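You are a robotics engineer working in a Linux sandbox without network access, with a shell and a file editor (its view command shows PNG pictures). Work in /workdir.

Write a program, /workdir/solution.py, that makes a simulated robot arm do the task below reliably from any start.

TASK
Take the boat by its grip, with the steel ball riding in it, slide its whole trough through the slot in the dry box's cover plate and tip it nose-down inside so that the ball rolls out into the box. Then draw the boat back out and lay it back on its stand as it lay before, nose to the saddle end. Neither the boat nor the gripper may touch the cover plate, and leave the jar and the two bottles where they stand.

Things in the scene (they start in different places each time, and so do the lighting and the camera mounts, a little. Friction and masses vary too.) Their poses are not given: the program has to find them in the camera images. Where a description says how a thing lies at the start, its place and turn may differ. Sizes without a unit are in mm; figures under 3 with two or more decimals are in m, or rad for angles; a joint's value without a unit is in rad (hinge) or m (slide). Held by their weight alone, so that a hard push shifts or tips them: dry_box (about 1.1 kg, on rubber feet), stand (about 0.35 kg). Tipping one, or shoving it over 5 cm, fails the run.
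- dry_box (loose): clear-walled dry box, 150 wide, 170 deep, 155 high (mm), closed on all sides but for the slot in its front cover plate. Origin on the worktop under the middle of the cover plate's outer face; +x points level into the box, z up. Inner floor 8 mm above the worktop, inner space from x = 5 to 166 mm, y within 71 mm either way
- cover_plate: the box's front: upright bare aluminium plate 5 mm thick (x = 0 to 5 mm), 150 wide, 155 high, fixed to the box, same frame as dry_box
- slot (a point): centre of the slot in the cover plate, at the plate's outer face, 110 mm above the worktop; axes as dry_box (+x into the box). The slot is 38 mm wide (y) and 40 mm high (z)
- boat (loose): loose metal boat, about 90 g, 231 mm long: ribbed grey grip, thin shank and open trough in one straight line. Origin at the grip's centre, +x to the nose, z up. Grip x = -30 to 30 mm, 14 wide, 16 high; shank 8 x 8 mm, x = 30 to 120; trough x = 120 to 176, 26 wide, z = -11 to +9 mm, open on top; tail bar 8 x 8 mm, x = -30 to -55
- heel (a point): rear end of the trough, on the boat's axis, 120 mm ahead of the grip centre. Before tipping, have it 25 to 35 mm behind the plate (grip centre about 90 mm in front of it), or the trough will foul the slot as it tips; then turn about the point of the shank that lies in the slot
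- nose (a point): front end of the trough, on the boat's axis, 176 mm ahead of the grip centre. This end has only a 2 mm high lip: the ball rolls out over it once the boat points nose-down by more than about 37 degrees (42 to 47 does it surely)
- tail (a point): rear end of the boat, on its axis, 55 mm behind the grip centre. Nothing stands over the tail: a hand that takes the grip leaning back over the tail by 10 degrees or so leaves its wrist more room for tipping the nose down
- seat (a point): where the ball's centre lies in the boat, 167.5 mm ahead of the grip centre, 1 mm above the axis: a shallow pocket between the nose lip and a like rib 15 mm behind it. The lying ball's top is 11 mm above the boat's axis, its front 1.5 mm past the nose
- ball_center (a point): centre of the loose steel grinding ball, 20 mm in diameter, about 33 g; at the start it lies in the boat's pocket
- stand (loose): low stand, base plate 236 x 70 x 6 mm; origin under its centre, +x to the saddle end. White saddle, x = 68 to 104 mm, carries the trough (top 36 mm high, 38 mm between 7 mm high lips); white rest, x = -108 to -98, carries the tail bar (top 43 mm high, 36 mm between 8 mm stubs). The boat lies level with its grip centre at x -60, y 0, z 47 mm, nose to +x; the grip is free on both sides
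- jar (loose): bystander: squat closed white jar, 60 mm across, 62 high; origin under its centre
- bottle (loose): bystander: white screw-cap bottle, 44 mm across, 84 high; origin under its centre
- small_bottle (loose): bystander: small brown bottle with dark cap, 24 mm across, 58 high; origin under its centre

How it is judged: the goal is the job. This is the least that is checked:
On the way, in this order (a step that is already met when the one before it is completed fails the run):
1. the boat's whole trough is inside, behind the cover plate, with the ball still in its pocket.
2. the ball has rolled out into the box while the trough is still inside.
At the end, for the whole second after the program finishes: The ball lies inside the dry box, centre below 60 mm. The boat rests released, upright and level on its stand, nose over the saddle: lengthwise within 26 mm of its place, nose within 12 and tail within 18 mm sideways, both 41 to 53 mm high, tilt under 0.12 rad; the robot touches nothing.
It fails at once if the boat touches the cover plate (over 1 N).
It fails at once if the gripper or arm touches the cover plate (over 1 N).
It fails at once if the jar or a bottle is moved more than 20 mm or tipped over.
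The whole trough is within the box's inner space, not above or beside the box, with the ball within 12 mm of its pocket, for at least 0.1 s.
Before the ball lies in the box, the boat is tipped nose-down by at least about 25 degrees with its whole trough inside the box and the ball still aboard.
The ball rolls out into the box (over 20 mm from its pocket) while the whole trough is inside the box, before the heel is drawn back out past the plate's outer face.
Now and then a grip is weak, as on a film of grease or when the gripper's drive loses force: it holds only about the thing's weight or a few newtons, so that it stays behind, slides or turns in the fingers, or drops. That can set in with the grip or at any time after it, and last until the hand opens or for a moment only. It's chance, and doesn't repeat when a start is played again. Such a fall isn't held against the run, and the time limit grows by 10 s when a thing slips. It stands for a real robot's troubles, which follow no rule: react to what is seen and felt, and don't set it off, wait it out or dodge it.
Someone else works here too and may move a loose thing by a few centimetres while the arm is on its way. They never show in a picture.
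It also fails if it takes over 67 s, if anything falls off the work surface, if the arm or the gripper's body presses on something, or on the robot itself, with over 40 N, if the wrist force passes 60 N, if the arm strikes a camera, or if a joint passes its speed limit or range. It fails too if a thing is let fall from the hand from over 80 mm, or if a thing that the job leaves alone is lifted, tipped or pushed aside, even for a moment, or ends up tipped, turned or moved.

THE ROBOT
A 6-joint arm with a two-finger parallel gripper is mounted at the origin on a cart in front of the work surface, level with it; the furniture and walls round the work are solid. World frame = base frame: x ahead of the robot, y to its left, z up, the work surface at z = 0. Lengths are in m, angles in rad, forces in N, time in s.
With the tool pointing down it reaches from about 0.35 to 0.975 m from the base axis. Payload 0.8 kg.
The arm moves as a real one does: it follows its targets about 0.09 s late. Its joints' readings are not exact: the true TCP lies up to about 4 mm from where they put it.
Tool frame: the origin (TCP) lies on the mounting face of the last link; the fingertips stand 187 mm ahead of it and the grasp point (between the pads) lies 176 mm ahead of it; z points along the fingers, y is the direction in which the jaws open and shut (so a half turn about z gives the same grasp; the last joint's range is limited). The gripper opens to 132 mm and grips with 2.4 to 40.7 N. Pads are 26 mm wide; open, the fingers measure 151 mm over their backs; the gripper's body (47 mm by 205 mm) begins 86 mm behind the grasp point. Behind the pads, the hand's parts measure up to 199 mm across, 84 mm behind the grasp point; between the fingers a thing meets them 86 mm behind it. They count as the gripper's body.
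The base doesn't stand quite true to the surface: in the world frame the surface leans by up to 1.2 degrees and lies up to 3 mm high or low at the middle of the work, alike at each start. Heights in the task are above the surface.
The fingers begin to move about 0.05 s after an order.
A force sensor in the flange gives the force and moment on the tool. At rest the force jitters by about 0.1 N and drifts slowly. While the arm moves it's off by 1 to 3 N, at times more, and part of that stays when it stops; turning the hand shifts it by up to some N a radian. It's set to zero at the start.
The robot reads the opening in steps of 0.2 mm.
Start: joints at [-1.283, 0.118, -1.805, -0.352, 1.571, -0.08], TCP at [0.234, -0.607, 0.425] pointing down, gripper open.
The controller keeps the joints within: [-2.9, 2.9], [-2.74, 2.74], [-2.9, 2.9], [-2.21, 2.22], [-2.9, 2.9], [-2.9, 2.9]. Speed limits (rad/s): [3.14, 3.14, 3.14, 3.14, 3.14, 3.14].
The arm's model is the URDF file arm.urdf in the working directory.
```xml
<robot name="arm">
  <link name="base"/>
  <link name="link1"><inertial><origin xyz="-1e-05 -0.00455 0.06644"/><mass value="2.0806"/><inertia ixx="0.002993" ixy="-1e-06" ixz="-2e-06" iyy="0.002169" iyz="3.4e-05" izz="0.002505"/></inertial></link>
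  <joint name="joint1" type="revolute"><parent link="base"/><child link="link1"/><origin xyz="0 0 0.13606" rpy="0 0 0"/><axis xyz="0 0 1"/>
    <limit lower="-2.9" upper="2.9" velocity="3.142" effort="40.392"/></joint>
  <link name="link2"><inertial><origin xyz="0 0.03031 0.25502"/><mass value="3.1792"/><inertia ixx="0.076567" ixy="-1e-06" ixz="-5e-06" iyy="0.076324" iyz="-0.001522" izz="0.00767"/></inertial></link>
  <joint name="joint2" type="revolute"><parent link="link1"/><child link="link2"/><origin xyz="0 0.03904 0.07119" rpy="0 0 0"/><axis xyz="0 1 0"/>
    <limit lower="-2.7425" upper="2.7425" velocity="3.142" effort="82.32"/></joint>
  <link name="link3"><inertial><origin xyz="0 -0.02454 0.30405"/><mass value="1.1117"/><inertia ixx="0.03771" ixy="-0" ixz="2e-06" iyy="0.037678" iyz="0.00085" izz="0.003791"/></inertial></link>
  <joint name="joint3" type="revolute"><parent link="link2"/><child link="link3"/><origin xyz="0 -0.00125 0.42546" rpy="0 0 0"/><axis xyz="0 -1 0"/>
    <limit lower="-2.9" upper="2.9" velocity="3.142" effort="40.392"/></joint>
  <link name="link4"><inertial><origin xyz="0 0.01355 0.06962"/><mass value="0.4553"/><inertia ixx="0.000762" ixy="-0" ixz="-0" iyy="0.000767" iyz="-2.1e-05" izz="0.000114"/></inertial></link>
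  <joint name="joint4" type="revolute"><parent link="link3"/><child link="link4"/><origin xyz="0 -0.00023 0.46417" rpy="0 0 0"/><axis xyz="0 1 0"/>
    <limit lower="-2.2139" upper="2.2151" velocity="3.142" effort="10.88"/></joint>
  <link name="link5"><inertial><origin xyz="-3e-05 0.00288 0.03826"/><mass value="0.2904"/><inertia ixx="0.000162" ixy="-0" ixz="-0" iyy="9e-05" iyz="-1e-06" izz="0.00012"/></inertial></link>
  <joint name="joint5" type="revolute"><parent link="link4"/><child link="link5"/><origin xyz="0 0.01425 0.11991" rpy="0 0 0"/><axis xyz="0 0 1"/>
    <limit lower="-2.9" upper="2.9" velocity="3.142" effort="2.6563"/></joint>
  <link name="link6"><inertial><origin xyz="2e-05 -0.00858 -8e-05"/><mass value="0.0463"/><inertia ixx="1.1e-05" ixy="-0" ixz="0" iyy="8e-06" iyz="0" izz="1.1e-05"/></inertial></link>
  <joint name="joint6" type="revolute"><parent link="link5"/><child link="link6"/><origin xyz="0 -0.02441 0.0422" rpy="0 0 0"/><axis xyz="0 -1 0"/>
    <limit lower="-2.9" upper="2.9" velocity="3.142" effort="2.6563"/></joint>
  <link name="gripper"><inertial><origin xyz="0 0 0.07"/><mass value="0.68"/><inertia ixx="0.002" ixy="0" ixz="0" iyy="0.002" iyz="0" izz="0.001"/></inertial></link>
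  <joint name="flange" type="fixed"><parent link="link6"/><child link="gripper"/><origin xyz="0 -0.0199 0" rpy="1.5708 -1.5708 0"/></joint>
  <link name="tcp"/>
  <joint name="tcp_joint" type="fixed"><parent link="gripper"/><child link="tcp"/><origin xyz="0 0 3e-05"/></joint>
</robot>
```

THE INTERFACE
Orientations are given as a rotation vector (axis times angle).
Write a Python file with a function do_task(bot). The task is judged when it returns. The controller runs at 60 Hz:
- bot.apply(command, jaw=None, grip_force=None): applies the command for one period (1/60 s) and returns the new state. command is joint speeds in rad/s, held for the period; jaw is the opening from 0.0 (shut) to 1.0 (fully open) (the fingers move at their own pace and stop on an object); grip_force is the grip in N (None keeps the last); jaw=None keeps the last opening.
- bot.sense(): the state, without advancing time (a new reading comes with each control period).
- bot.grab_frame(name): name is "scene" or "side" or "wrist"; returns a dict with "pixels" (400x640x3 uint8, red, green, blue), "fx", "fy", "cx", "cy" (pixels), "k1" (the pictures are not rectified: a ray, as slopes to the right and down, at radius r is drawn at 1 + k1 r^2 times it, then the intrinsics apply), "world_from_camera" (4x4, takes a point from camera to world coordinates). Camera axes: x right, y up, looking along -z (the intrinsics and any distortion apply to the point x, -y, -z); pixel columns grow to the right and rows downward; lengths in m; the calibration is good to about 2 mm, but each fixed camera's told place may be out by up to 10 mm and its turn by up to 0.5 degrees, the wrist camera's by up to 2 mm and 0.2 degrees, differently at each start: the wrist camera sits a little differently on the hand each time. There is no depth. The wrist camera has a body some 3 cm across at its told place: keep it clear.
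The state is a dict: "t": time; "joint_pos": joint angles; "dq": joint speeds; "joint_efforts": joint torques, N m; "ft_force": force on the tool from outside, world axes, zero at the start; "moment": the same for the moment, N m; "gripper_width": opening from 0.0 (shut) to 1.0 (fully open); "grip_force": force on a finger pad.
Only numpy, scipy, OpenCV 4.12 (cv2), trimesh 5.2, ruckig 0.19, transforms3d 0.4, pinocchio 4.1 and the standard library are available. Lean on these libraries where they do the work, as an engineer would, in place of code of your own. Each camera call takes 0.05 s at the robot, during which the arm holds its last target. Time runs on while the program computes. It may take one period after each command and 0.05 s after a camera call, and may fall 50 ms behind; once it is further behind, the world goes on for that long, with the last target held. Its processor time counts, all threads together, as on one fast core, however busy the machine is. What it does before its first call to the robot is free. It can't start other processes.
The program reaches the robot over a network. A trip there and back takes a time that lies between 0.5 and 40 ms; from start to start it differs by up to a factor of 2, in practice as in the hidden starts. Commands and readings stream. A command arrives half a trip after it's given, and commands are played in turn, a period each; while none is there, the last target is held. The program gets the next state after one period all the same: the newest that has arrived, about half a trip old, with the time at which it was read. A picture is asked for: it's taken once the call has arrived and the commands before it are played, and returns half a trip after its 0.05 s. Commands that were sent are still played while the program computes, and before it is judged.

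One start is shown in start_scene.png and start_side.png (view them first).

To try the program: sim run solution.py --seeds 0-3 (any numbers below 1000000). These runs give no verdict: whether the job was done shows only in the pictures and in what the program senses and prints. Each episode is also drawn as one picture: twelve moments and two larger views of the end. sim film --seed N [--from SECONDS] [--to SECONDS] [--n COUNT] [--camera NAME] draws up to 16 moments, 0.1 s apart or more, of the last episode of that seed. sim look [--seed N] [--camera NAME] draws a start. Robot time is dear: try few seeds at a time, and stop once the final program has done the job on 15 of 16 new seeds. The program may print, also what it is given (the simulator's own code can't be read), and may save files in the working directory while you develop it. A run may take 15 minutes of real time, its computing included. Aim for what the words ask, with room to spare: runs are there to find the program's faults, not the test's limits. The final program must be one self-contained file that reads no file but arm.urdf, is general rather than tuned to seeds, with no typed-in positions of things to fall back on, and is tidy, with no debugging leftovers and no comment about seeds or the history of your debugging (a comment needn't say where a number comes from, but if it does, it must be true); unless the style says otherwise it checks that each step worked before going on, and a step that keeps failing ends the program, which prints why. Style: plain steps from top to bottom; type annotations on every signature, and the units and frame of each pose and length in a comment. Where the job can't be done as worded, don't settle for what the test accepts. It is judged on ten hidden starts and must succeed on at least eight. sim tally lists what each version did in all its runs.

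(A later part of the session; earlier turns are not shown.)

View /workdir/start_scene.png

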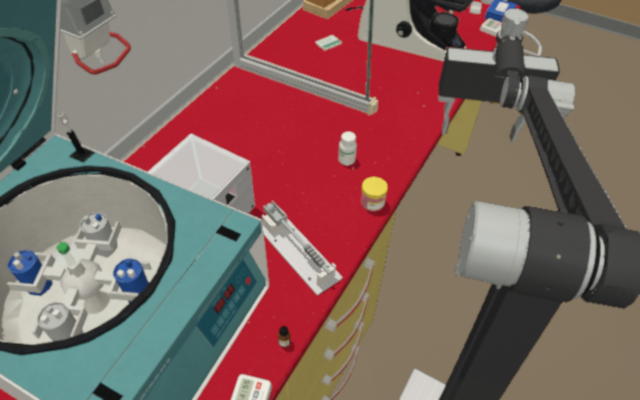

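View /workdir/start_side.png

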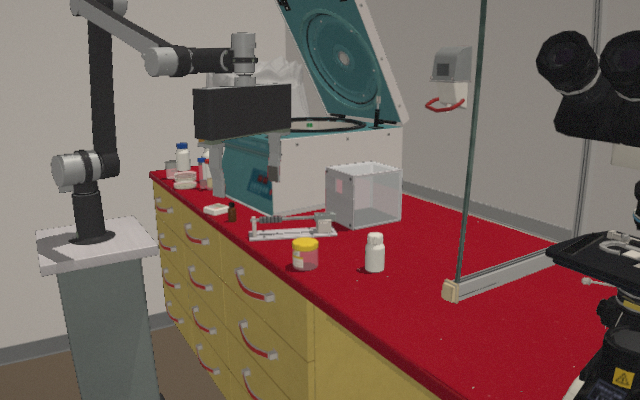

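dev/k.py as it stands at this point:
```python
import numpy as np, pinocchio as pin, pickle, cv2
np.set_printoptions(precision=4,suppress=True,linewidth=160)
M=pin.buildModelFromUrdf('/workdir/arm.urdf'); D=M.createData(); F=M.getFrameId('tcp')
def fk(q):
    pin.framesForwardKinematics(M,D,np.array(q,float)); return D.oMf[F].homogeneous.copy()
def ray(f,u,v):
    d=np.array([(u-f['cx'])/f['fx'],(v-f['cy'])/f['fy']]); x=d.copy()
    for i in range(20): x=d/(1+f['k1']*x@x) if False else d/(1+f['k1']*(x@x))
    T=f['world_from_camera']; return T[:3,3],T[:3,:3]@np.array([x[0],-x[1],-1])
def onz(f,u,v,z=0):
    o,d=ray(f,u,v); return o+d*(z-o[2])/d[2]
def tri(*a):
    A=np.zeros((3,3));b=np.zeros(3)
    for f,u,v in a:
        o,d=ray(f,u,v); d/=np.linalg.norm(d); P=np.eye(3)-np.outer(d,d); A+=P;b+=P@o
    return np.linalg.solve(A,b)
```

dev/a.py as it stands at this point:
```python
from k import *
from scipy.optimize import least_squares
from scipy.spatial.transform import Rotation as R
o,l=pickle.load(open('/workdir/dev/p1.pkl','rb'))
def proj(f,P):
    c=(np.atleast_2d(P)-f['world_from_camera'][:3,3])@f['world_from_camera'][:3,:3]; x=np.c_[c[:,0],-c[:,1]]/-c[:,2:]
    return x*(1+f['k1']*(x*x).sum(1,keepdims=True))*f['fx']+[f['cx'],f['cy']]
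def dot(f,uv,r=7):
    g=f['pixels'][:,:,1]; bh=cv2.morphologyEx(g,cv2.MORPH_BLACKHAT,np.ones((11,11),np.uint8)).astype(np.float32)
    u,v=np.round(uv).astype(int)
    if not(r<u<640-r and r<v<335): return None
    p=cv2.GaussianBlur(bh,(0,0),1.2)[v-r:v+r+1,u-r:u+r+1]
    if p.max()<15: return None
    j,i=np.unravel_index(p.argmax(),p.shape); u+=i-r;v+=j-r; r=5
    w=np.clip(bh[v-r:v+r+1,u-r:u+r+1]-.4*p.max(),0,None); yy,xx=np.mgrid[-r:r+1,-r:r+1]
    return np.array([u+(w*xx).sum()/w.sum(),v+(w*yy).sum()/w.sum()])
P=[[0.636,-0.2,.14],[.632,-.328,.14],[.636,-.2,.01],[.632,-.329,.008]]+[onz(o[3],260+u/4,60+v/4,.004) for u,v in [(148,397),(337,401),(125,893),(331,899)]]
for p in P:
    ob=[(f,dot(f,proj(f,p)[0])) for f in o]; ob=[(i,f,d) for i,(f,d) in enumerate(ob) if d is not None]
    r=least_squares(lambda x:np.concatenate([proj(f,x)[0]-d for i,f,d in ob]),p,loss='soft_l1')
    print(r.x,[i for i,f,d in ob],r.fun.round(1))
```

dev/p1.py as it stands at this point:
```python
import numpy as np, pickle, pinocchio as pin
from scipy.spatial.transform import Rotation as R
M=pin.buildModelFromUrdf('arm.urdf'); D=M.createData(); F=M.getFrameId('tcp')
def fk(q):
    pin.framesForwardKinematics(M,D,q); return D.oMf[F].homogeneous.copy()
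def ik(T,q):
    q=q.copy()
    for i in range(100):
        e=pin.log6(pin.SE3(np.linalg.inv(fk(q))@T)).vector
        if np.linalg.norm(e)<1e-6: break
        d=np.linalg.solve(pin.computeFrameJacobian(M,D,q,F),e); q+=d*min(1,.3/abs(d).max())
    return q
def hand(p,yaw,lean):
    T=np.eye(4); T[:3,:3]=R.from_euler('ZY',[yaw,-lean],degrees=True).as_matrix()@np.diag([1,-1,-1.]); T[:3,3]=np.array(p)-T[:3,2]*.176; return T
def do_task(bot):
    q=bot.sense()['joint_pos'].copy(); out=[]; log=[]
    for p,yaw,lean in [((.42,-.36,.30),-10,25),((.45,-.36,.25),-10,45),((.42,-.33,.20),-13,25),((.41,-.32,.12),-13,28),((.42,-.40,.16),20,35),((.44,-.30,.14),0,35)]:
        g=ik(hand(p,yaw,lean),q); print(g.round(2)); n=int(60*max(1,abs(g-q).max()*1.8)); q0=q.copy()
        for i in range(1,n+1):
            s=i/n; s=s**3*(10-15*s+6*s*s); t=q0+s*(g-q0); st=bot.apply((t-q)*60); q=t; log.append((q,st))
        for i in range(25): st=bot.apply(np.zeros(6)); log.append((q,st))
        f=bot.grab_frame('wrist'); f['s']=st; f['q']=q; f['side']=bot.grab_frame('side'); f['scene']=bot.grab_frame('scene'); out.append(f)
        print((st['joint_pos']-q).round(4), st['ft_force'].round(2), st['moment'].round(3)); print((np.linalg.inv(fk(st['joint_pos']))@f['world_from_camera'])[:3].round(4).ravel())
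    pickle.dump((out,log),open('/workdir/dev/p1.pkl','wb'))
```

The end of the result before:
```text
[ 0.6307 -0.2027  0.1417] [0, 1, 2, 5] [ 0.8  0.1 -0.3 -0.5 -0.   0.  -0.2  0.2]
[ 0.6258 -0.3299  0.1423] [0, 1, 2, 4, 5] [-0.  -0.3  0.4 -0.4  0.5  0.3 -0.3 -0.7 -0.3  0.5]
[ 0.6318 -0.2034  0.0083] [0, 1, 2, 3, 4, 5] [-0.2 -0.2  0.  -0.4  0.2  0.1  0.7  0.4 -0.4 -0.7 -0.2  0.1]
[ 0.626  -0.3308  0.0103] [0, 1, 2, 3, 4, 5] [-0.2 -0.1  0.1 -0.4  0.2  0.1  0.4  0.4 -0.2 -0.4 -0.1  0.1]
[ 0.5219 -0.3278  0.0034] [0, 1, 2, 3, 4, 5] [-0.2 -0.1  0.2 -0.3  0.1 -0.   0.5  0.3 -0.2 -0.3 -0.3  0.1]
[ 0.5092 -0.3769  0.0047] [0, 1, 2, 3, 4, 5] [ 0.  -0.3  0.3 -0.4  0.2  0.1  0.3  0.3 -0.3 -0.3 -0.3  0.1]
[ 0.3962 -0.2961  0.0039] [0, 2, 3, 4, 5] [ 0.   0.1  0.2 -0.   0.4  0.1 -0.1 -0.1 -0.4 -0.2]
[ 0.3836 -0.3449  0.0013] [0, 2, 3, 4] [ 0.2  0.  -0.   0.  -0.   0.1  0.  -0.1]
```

```bash
cd /workdir; mkdir -p dev/d; python3 - <<'E'
s=open('dev/p1.py').read()
s=s[:s.index('def do_task')]+'''def do_task(bot):
    import os
    q=bot.sense()['joint_pos'].copy(); print(q.round(4)); out=[bot.grab_frame('scene'),bot.grab_frame('side')]
    for p,yaw,lean in [((.42,-.37,.28),-10,32),((.42,-.36,.17),-10,38)]:
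        g=ik(hand(p,yaw,lean),q); n=int(60*max(.8,abs(g-q).max()*1.5)); q0=q.copy()
        for i in range(1,n+1):
            s=i/n; s=s**3*(10-15*s+6*s*s); t=q0+s*(g-q0); st=bot.apply((t-q)*60,jaw=.4); q=t
        for i in range(20): st=bot.apply(np.zeros(6))
        f=bot.grab_frame('wrist'); f['s']=st; out.append(f)
    print((np.linalg.inv(fk(st['joint_pos']))@f['world_from_camera'])[:3].round(4).ravel(),f['fx'],f['cy'],f['k1'],st['ft_force'])
    pickle.dump(out,open('/workdir/dev/d/s%d.pkl'%len(os.listdir('/workdir/dev/d')),'wb'))
'''
open('dev/p2.py','w').write(s)
E
for s in 2 3 4 5 6 7 8 9 10 11; do sim run dev/p2.py --seeds $s | grep -v -e peaks -e printed -e drawn; done
cat > dev/a.py <<'E'
from k import *
im=[pickle.load(open('/workdir/dev/d/s%d.pkl'%i,'rb'))[2]['pixels'][:345,:,::-1] for i in range(10)]
im+=[pickle.load(open('/workdir/dev/d/s%d.pkl'%i,'rb'))[3]['pixels'][:345,:,::-1] for i in range(2)]
cv2.imwrite('/workdir/pics/a.png',np.vstack([np.hstack(im[i:i+3]) for i in (0,3,6,9)]))
E
python3 dev/a.py
```

View /workdir/pics/a.png

```text
seed 2: ran (3.9 s)
    [-1.2881  0.1182 -1.8055 -0.337   1.568  -0.0802]
    [ 4.000e-04  9.627e-01  2.707e-01  7.670e-02  1.000e+00 -4.000e-04
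     -1.000e-04  1.220e-02 -0.000e+00  2.707e-01 -9.627e-01  1.930e-02] 290.28840304894555 202.1169348016726 -0.05210466381166713 [-1.48485262  2.30571348 -0.12756695]
1 run
seed 3: ran (3.91 s)
    [-1.2881  0.1182 -1.8055 -0.337   1.568  -0.0802]
    [ 4.000e-04  9.627e-01  2.705e-01  7.670e-02  1.000e+00 -5.000e-04
      4.000e-04  1.220e-02  5.000e-04  2.705e-01 -9.627e-01  1.930e-02] 290.28840304894555 202.1169348016726 -0.05210466381166713 [-2.18290131 -0.67448818 -1.35420029]
1 run
seed 4: ran (3.91 s)
    [-1.2881  0.1182 -1.8055 -0.337   1.568  -0.0802]
    [ 4.000e-04  9.627e-01  2.707e-01  7.670e-02  1.000e+00 -4.000e-04
     -1.000e-04  1.220e-02 -0.000e+00  2.707e-01 -9.627e-01  1.930e-02] 290.28840304894555 202.1169348016726 -0.05210466381166713 [ 3.18374591 -1.66230365 -0.26973024]
1 run
seed 5: ran (3.91 s)
    [-1.2881  0.1182 -1.8055 -0.337   1.568  -0.0802]
    [ 4.000e-04  9.627e-01  2.707e-01  7.670e-02  1.000e+00 -4.000e-04
     -1.000e-04  1.220e-02 -0.000e+00  2.707e-01 -9.627e-01  1.930e-02] 290.28840304894555 202.1169348016726 -0.05210466381166713 [-6.7630067  -3.20183554 -4.47529594]
1 run
seed 6: ran (3.91 s)
    [-1.2881  0.1182 -1.8055 -0.337   1.568  -0.0802]
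    [ 4.000e-04  9.627e-01  2.707e-01  7.670e-02  1.000e+00 -4.000e-04
     -1.000e-04  1.220e-02 -0.000e+00  2.707e-01 -9.627e-01  1.930e-02] 290.28840304894555 202.1169348016726 -0.05210466381166713 [-3.37011282 -1.82309969 -2.17028728]
1 run
seed 7: ran (3.91 s)
    [-1.2881  0.1182 -1.8055 -0.337   1.568  -0.0802]
    [ 4.000e-04  9.627e-01  2.707e-01  7.670e-02  1.000e+00 -4.000e-04
     -1.000e-04  1.220e-02 -0.000e+00  2.707e-01 -9.627e-01  1.930e-02] 290.28840304894555 202.1169348016726 -0.05210466381166713 [-5.39154573  2.60532288 -0.8228616 ]
1 run
seed 8: ran (3.91 s)
    [-1.2881  0.1182 -1.8056 -0.337   1.568  -0.0802]
    [ 4.000e-04  9.627e-01  2.704e-01  7.670e-02  1.000e+00 -5.000e-04
      4.000e-04  1.220e-02  5.000e-04  2.704e-01 -9.627e-01  1.930e-02] 290.28840304894555 202.1169348016726 -0.05210466381166713 [ 4.78643191 -0.0119614   2.31130609]
1 run
seed 9: ran (3.91 s)
    [-1.2881  0.1182 -1.8055 -0.337   1.568  -0.0802]
    [ 4.000e-04  9.627e-01  2.707e-01  7.670e-02  1.000e+00 -4.000e-04
     -1.000e-04  1.220e-02 -0.000e+00  2.707e-01 -9.627e-01  1.930e-02] 290.28840304894555 202.1169348016726 -0.05210466381166713 [-2.59308611  3.62385035  0.32364407]
1 run
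seed 10: ran (3.91 s)
    [-1.2881  0.1182 -1.8055 -0.337   1.568  -0.0802]
    [ 4.000e-04  9.627e-01  2.704e-01  7.670e-02  1.000e+00 -5.000e-04
      4.000e-04  1.220e-02  5.000e-04  2.704e-01 -9.627e-01  1.930e-02] 290.28840304894555 202.1169348016726 -0.05210466381166713 [ 2.51514423 -3.35420292 -0.34862938]
1 run
seed 11: ran (3.9 s)
    [-1.2881  0.1182 -1.8055 -0.337   1.568  -0.0802]
    [ 4.000e-04  9.627e-01  2.707e-01  7.670e-02  1.000e+00 -4.000e-04
     -1.000e-04  1.220e-02 -0.000e+00  2.707e-01 -9.627e-01  1.930e-02] 290.28840304894555 202.1169348016726 -0.05210466381166713 [-1.81083852  0.85445273  0.71012045]
1 run
```

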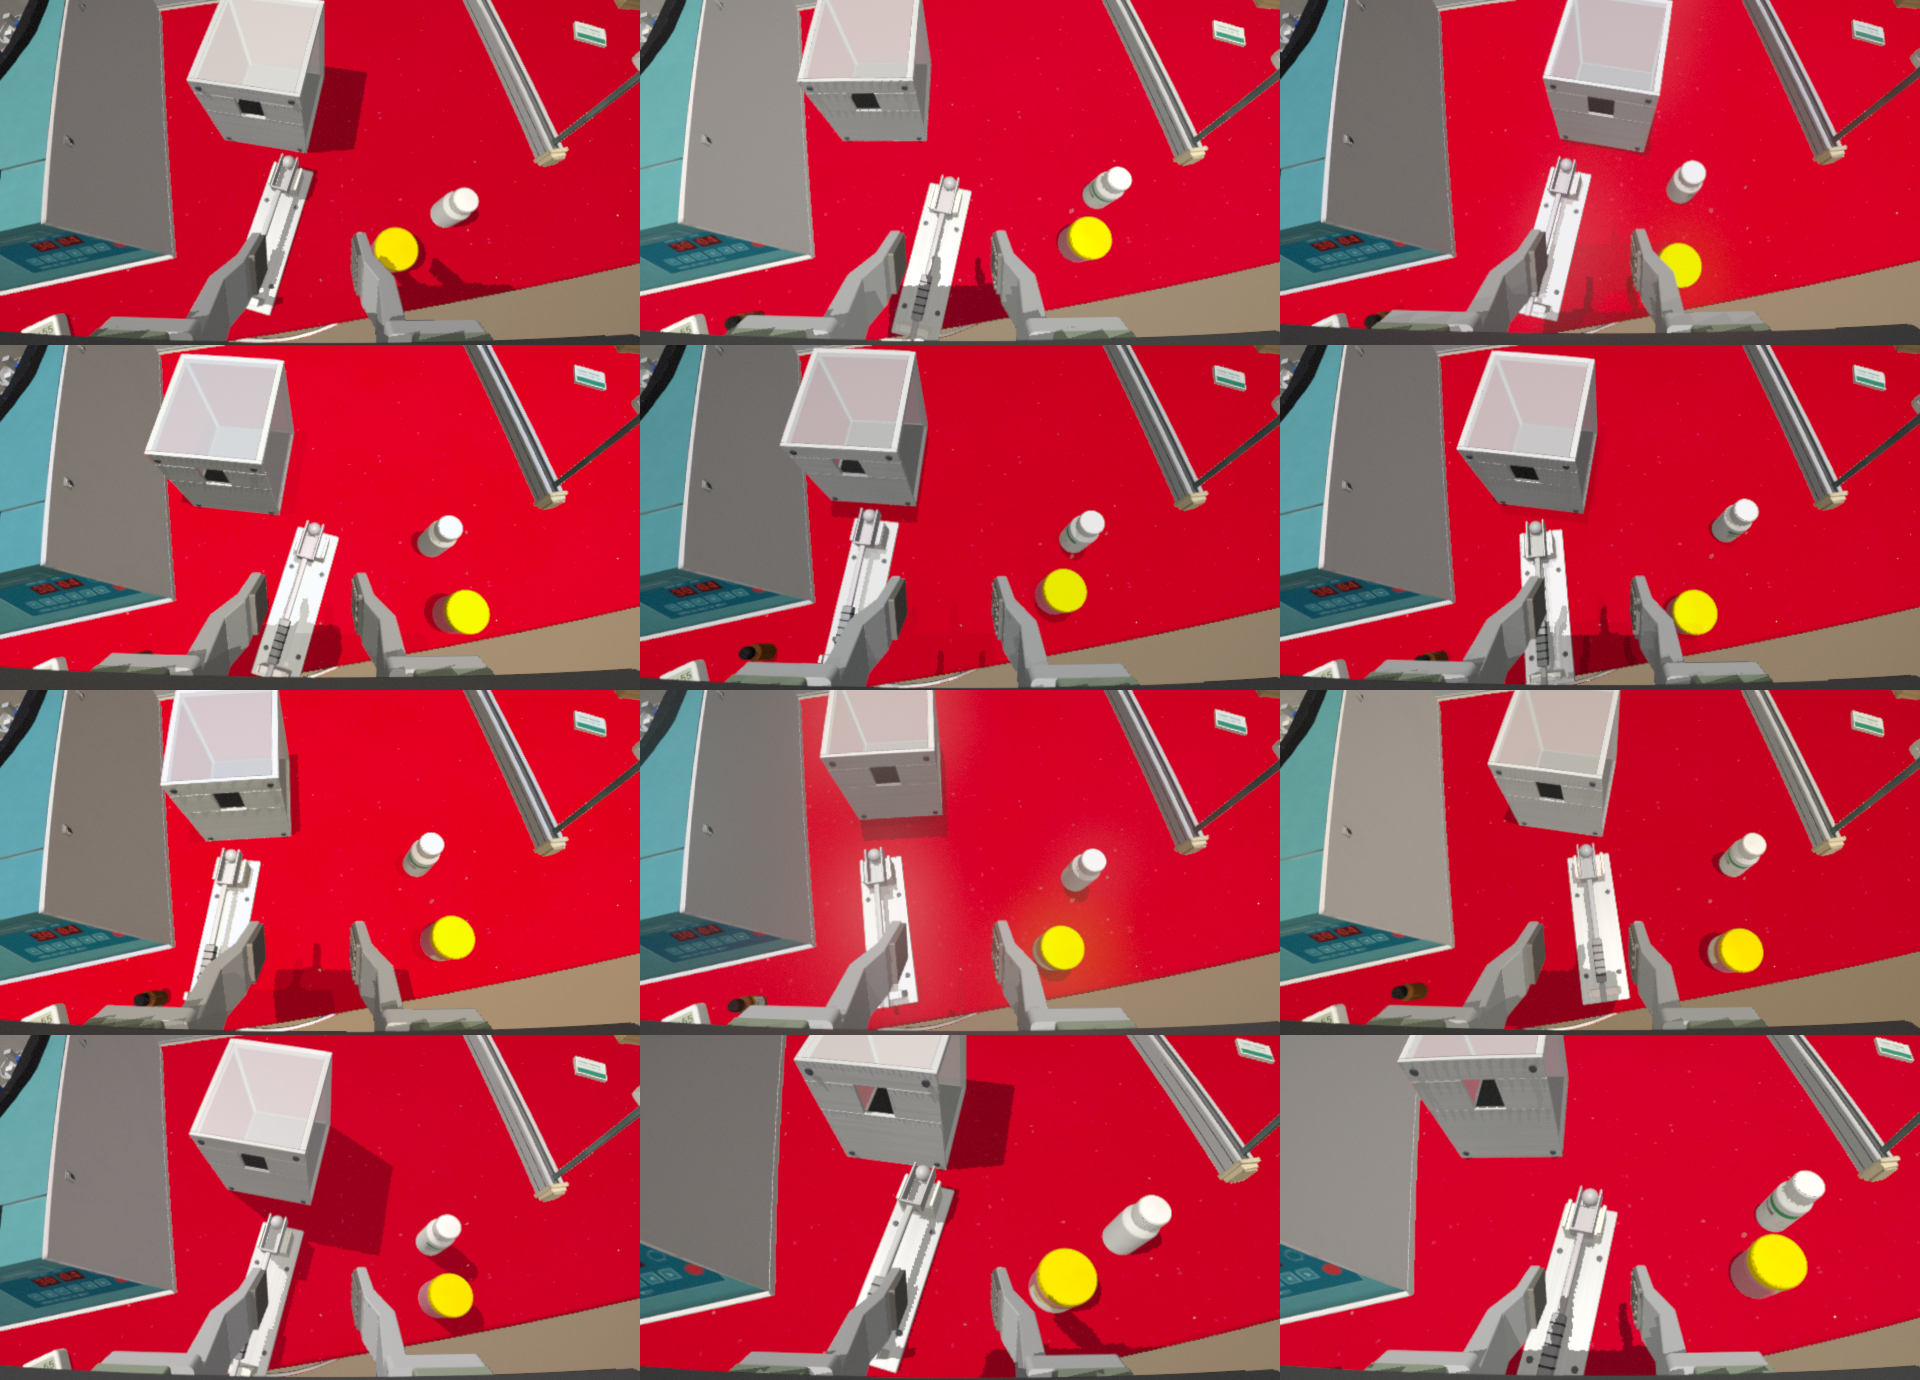

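```bash
cd /workdir; cat > dev/vis.py <<'E'
from __future__ import annotations
from dataclasses import dataclass, field
from typing import Any
import cv2
import numpy as np
from scipy.optimize import least_squares
from scipy.spatial.transform import Rotation

Array = np.ndarray
MM = 0.001


def pose(x: float = 0, y: float = 0, z: float = 0, yaw: float = 0, pitch: float = 0) -> Array:
    """4x4 pose: a shift (m), then a turn about z and one about the new y (rad; +pitch is nose-down)."""
    out = np.eye(4)
    out[:3, :3] = Rotation.from_euler("ZY", [yaw, pitch]).as_matrix()
    out[:3, 3] = x, y, z
    return out


def nudged(frame: Array, step: Array) -> Array:
    """The pose `frame` after a shift (m) and a rotation vector (rad), both in its own axes."""
    change = np.eye(4)
    change[:3, :3] = cv2.Rodrigues(np.asarray(step[3:], float))[0]
    change[:3, 3] = step[:3]
    return frame @ change


def carry(frame: Array, points: Any) -> Array:
    """Points (m) given in `frame`, expressed in that frame's parent."""
    return np.asarray(points) @ frame[:3, :3].T + frame[:3, 3]


def heading(frame: Array) -> float:
    """Direction of a pose's x axis about its parent's z axis (rad)."""
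    return float(np.arctan2(frame[1, 0], frame[0, 0]))


class Picture:
    """One camera frame and its calibration."""

    def __init__(self, frame: dict[str, Any]) -> None:
        self.rgb = frame["pixels"].astype(np.float32)
        # The worktop is red, so everything on it stands out in the green channel.
        self.shade = np.log(self.rgb[..., 1] + 40.0)
        self.camera = np.array(frame["world_from_camera"])  # world frame, m
        self.focal = np.array([frame["fx"], frame["fy"]])  # pixels
        self.centre = np.array([frame["cx"], frame["cy"]])  # pixels
        self.k1 = frame["k1"]

    def project(self, points: Array) -> Array:
        """Pixels (column, row) of world points (m)."""
        local = (points - self.camera[:3, 3]) @ self.camera[:3, :3]
        slope = local[..., :2] * [1, -1] / np.maximum(-local[..., 2:], 1e-3)
        radius2 = np.minimum((slope * slope).sum(-1, keepdims=True), 2.0)
        return slope * (1 + self.k1 * radius2) * self.focal + self.centre

    def scale(self, points: Array) -> Array:
        """Pixels per metre at world points (m)."""
        return self.focal[0] / np.linalg.norm(points - self.camera[:3, 3], axis=-1)


def sample(image: Array, pixels: Array) -> Array:
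    """Bilinear samples at an (n, m, 2) array of pixels; NaN outside the image."""
    return cv2.remap(image, pixels.astype(np.float32), None, cv2.INTER_LINEAR,
                     borderMode=cv2.BORDER_CONSTANT, borderValue=(np.nan,) * 4)


BRIGHT, EITHER, GROOVE = 0, 1, 2


@dataclass
class Model:
    points: Array
    along: Array
    inward: Array
    kind: Array
    screws: Array


def model(lines, screws=()):
    rows = []
    for start, end, count, inward, kind in lines:
        start, end = np.array(start) * MM, np.array(end) * MM
        for s in (np.arange(count) + 0.5) / count:
            rows.append((start + s * (end - start), (end - start) / np.linalg.norm(end - start), inward, kind))
    return Model(*(np.array(c) for c in zip(*rows)), np.array(screws, float).reshape(-1, 3) * MM)

X, Y, Z = np.eye(3)
STAND = model(
    [((-118, 35 * s, 6), (118, 35 * s, 6), 24, -s * Y, BRIGHT) for s in (-1, 1)]
    + [((118, 26 * s, 6), (118, 35 * s, 6), 3, -X, BRIGHT) for s in (-1, 1)]
    + [((-118, 10 * s, 6), (-118, 35 * s, 6), 4, X, BRIGHT) for s in (-1, 1)],
    [(x, y, 6.5) for x in (-85, 45) for y in (-25, 25)])
BOX = model(
    [((0, -75, -110), (0, 75, -110), 14, Z, BRIGHT), ((0, -75, 45), (0, 75, 45), 10, Z, BRIGHT)]
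    + [((0, 75 * s, -110), (0, 75 * s, 45), 8, -s * Y, EITHER) for s in (-1, 1)]
    + [((0, 19 * s, -14), (0, 19 * s, 18), 6, s * Y, EITHER) for s in (-1, 1)]
    + [((0, -17, 20), (0, 17, 20), 8, Z, EITHER)],
    [(-1, y, z) for y in (-64, 64) for z in (-99, 34)])


def search(picture, shape, guess, reach, turn, step=0.008, count=4):
    xs = np.arange(-reach, reach + 1e-9, step)
    shifts = np.stack(np.meshgrid(xs, xs, [0.0]), -1).reshape(-1, 1, 3)
    soft = cv2.GaussianBlur(picture.shade, (0, 0), 1.0)
    best = []
    for yaw in np.arange(-turn, turn + 1e-9, 0.07):
        frame = guess @ pose(yaw=yaw)
        inner, outer = (sample(soft, picture.project(carry(frame, shape.points + s * step * shape.inward) + shifts)) for s in (1, -1))
        contrast = np.tanh(np.nan_to_num(inner - outer) / 0.4)
        score = np.where(shape.kind == EITHER, abs(contrast), contrast).mean(1)
        frame[:3, 3] += shifts[score.argmax(), 0]
        best.append((score.max(), frame))
    best.sort(key=lambda b: -b[0])
    return best[:count]


def find_edges(picture, shape, frame, reach):
    points = carry(frame, shape.points)
    at = picture.project(points)
    tangent = picture.project(carry(frame, shape.points + MM * shape.along)) - at
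    tangent /= np.linalg.norm(tangent, axis=1, keepdims=True)
    normal = tangent[:, ::-1] * [1, -1]
    inward = picture.project(carry(frame, shape.points + MM * shape.inward)) - at
    normal *= np.where((normal * inward).sum(1, keepdims=True) < 0, -1, 1)
    limit = np.maximum(reach * picture.scale(points), 1.5)
    offsets = np.arange(-np.ceil(limit.max()) - 2, np.ceil(limit.max()) + 2.1, 0.5)
    line = at[:, None] + offsets[:, None] * normal[:, None]
    profile = sum(sample(picture.rgb[..., 1].copy(), line + k * tangent[:, None]) for k in (-1, 0, 1)) / 3
    ahead, here, behind = profile[:, 4:], profile[:, 2:-2], profile[:, :-4]
    rise = (ahead - behind)
    kind = shape.kind[:, None]
    response = np.nan_to_num(np.select([kind == BRIGHT, kind == EITHER], [rise, abs(rise)], ahead + behind - 2 * here))
    offsets = offsets[2:-2]
    left, mid, right = response[:, :-2], response[:, 1:-1], response[:, 2:]
    offsets = offsets[1:-1]
    peak = (mid >= left) & (mid > right) & (mid > 8) & (abs(offsets) <= limit[:, None])
    merit = peak * np.sqrt(abs(mid)) * (1 - 0.5 * (offsets / limit[:, None]) ** 2)
    i, j = np.arange(len(at)), merit.argmax(1)
    found = merit[i, j] > 0
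    fine = 0.25 * (left[i, j] - right[i, j]) / np.minimum(left[i, j] - 2 * mid[i, j] + right[i, j], -1e-6)
    hit = at + (offsets[j] + fine)[:, None] * normal
    return shape.points[found], hit[found], normal[found]


def find_screws(picture, shape, frame, reach):
    points, hits = [], []
    for screw in shape.screws:
        world = carry(frame, screw)
        at, scale = picture.project(world), picture.scale(world)
        size = 2 * int(0.006 * scale) + 3
        half = int(reach * scale) + 2 * size
        grid = np.stack(np.meshgrid(*[np.arange(-half, half + 1.0)] * 2), -1)
        patch = np.nan_to_num(sample(picture.shade, at + grid))
        dark = cv2.morphologyEx(patch, cv2.MORPH_BLACKHAT, cv2.getStructuringElement(cv2.MORPH_ELLIPSE, (size, size)))
        merit = cv2.GaussianBlur(dark, (0, 0), 0.002 * scale) * (np.linalg.norm(grid, axis=-1) <= reach * scale + 1)
        top = np.unravel_index(merit.argmax(), merit.shape)
        if merit[top] < 0.06:
            continue
        _, labels = cv2.connectedComponents((dark > 0.5 * dark[top]).astype(np.uint8))
        blob = labels == labels[top]
        if np.ptp(grid[blob], axis=0).max() < 0.011 * scale + 1:
            points.append(screw)
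            hits.append(at + np.average(grid[blob], axis=0, weights=dark[blob] - 0.4 * dark[top]))
    return np.reshape(points, (-1, 3)), np.reshape(hits, (-1, 2))


def fit(picture, shape, prior, spread, reaches=(0.010, 0.005, 0.0025, 0.002), start=None):
    step = np.zeros(6)
    for reach in reaches:
        frame = nudged(prior, step * spread)
        points, hits, normals = find_edges(picture, shape, frame, reach)
        screws, centres = find_screws(picture, shape, frame, max(reach, 0.004))
        both = np.vstack([points, screws])
        soft = max(0.5, 150 * reach)
        def misfit(x):
            at = picture.project(carry(nudged(prior, x * spread), both))
            edge = ((at[:len(points)] - hits) * normals).sum(1)
            return edge, (at[len(points):] - centres).ravel()
        def cost(x):
            e, s = misfit(x)
            rob = lambda r: np.sign(r) * soft * np.sqrt(np.log1p((r / soft) ** 2))
            return np.concatenate([rob(e), 3 * rob(s), x])
        step = least_squares(cost, step, method='lm', max_nfev=60, xtol=1e-3, ftol=1e-3).x
    e, s = misfit(step)
    return nudged(prior, step * spread), (abs(e) < 1).sum() / len(shape.points), int((np.linalg.norm(s.reshape(-1, 2), axis=1) < 1.2).sum()), (points, hits, screws, centres, e, s)
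E
cat > dev/t1.py <<'E'
from k import *
from vis import *
import time
SP=np.array([.03,.03,.004,.015,.015,.2])
def draw(p,items,k=2):
    im=cv2.resize(p.rgb[:345,:,::-1].astype(np.uint8),None,fx=k,fy=k,interpolation=cv2.INTER_CUBIC)
    for sh,T in items:
        for uv in p.project(carry(T,np.vstack([sh.points,sh.screws]))): cv2.circle(im,tuple(((uv+.5)*k-.5).round().astype(int)),1,(255,0,0),-1)
    return im
if __name__=='__main__':
  ims=[];res={}
  for i in range(10):
    o=pickle.load(open('/workdir/dev/d/s%d.pkl'%i,'rb')); 
    for k in (0,2):
      p=Picture(o[k]); items=[]
      for n,sh,g in [('stand',STAND,pose(.55,-.35,0,-.2)),('box',BOX,pose(.6,-.35,.11,-.2))]:
        t=time.time(); c=search(p,sh,g,.2,.63,count=1); t1=time.time()
        T,q,ns,dbg=fit(p,sh,c[0][1],SP); t2=time.time()
        print(i+2,k,n,round(c[0][0],2),T[:3,3]*1000,np.degrees(Rotation.from_matrix(T[:3,:3]).as_euler('ZYX')),round(q,2),ns,round(t1-t,2),round(t2-t1,2)); items.append((sh,T)); res[i,k,n]=T
    ims.append(draw(p,items)[:,200:840])
  pickle.dump(res,open('/workdir/dev/res.pkl','wb'))
  cv2.imwrite('/workdir/pics/a.png',np.vstack([np.hstack(ims[i:i+3]) for i in (0,3,7)]))
E
cd dev; OMP_NUM_THREADS=1 python3 t1.py
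```

View /workdir/pics/a.png

```text
2 0 stand 0.94 [ 503.6138 -291.8009   -1.7419] [-24.6453   1.5192  -0.3861] 0.73 3 0.72 0.03
2 0 box 0.62 [ 652.2707 -291.4118  108.1373] [-18.0374  -0.38     1.2627] 0.68 2 0.67 0.02
2 2 stand 0.81 [ 509.3662 -313.2921   -1.8579] [-24.317    0.1722   0.1595] 0.65 3 0.78 0.02
2 2 box 0.86 [ 663.245  -314.0035  105.3904] [-19.8829  -0.0177  -0.8204] 0.93 3 0.63 0.02
3 0 stand 0.89 [ 470.6441 -336.4649   -0.1093] [-21.1021   0.9074  -0.638 ] 0.76 2 0.73 0.03
3 0 box 0.55 [ 681.3581 -273.6477  107.8802] [-8.8007  0.0413  0.2841] 0.63 2 0.66 0.02
3 2 stand 0.93 [ 465.6749 -342.2399   -1.3691] [-21.3227   0.1553   0.3984] 0.76 4 0.63 0.02
3 2 box 0.84 [ 680.0906 -278.538   106.0531] [-9.6357  0.1815 -0.4706] 0.77 4 0.69 0.02
4 0 stand 0.89 [ 496.7585 -310.6114    0.0469] [-20.845    0.9925  -0.7329] 0.71 2 0.68 0.02
4 0 box 0.64 [ 646.6376 -409.8099  106.7421] [-19.2183   0.0666  -0.4236] 0.85 4 0.64 0.02
4 2 stand 0.76 [ 499.7299 -314.6792   -1.8382] [-20.7249   0.0906   0.2598] 0.58 3 0.7 0.03
4 2 box 0.91 [ 649.0339 -413.0536  106.3011] [-19.6769  -0.1091  -0.4965] 0.85 4 0.7 0.03
5 0 stand 0.86 [ 471.9329 -345.828    -0.0442] [-24.2993   0.8899  -0.9611] 0.71 4 0.66 0.03
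5 0 box 0.46 [ 606.9277 -181.5661  109.3603] [ 4.3418 -1.2398 -0.0482] 0.42 0 0.63 0.02
5 2 stand 0.94 [ 466.7878 -348.7414   -1.6146] [-24.6598   0.1375   0.3875] 0.77 4 0.73 0.02
5 2 box 0.74 [ 632.9716 -261.6012  106.2155] [-16.0023  -0.1344  -1.021 ] 0.82 4 0.64 0.02
6 0 stand 0.75 [ 513.1034 -227.5595    0.1207] [-16.8244   0.5713  -0.2127] 0.55 2 0.68 0.02
6 0 box 0.42 [ 656.5481 -248.2689  110.3175] [-13.6372   0.8081  -0.0598] 0.43 1 0.67 0.02
6 2 stand 0.71 [ 501.5177 -233.6064    0.6356] [-16.5736  -0.0013   0.0327] 0.55 3 0.69 0.02
6 2 box 0.75 [ 649.3519 -256.1399  105.8026] [-13.7184   0.1873  -0.5877] 0.82 4 0.71 0.02
7 0 stand 0.84 [ 463.4949 -285.9858   -1.125 ] [-2.2516  0.8194 -0.6813] 0.66 2 0.68 0.02
7 0 box 0.52 [ 618.5846 -293.3885  107.3981] [-16.2031  -0.0389   0.2456] 0.6 3 0.6 0.02
7 2 stand 0.78 [ 472.132  -296.0156   -3.1735] [-2.2942  0.2453  0.4571] 0.66 4 0.72 0.02
7 2 box 0.85 [ 631.2285 -302.8404  105.5256] [-16.8218  -0.0511  -0.928 ] 0.73 4 0.71 0.02
8 0 stand 0.76 [ 523.7498 -241.723    -0.1473] [-15.7321   0.5443  -0.5767] 0.52 3 0.7 0.02
8 0 box 0.42 [ 674.2241 -288.9219  107.3819] [-4.7896 -0.2232  0.1732] 0.58 3 0.7 0.02
8 2 stand 0.77 [ 512.4721 -238.8199   -1.4344] [-16.0972  -0.0332   0.0934] 0.58 3 0.76 0.03
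8 2 box 0.85 [ 663.5666 -284.3365  105.2776] [-5.796   0.291  -0.5837] 0.77 4 0.75 0.02
9 0 stand 0.74 [ 504.2004 -256.3422    1.4408] [ 0.8456 -0.1365 -0.4248] 0.5 1 0.7 0.02
9 0 box 0.47 [ 692.621  -297.5349  107.923 ] [-5.0432  0.036   0.6248] 0.57 2 0.68 0.02
9 2 stand 0.83 [ 508.6441 -270.3122   -1.9817] [0.5311 0.5611 0.3307] 0.68 3 0.7 0.02
9 2 box 0.78 [ 702.1569 -310.2789  107.336 ] [-5.7222  0.0589 -0.4838] 0.92 4 0.69 0.02
10 0 stand 0.82 [ 489.7834 -368.037     2.6238] [-1.8831 -0.0939 -0.4393] 0.82 0 0.7 0.02
10 0 box 0.52 [ 667.8782 -335.4277  108.2482] [-18.1844  -0.1256   0.2721] 0.7 2 0.65 0.02
10 2 stand 1.0 [ 498.2149 -380.725    -3.299 ] [-1.7071  0.5022 -0.017 ] 0.76 4 0.8 0.02
10 2 box 0.86 [ 668.7127 -342.2918  107.0506] [-18.6033  -0.1007  -0.7505] 0.8 3 0.74 0.02
11 0 stand 0.87 [ 462.2067 -292.6556   -2.0301] [-22.3272   1.2649  -0.6432] 0.32 4 0.74 0.02
11 0 box 0.68 [ 624.8616 -311.456   108.4288] [-19.7257   0.1513   0.2001] 0.68 2 0.68 0.02
11 2 stand 0.76 [ 466.2773 -294.4414   -3.7409] [-22.2197  -0.0944   0.2579] 0.61 3 0.8 0.02
11 2 box 0.83 [ 632.4351 -316.2252  104.557 ] [-20.8511   0.0549  -0.7714] 0.87 4 0.72 0.02
```

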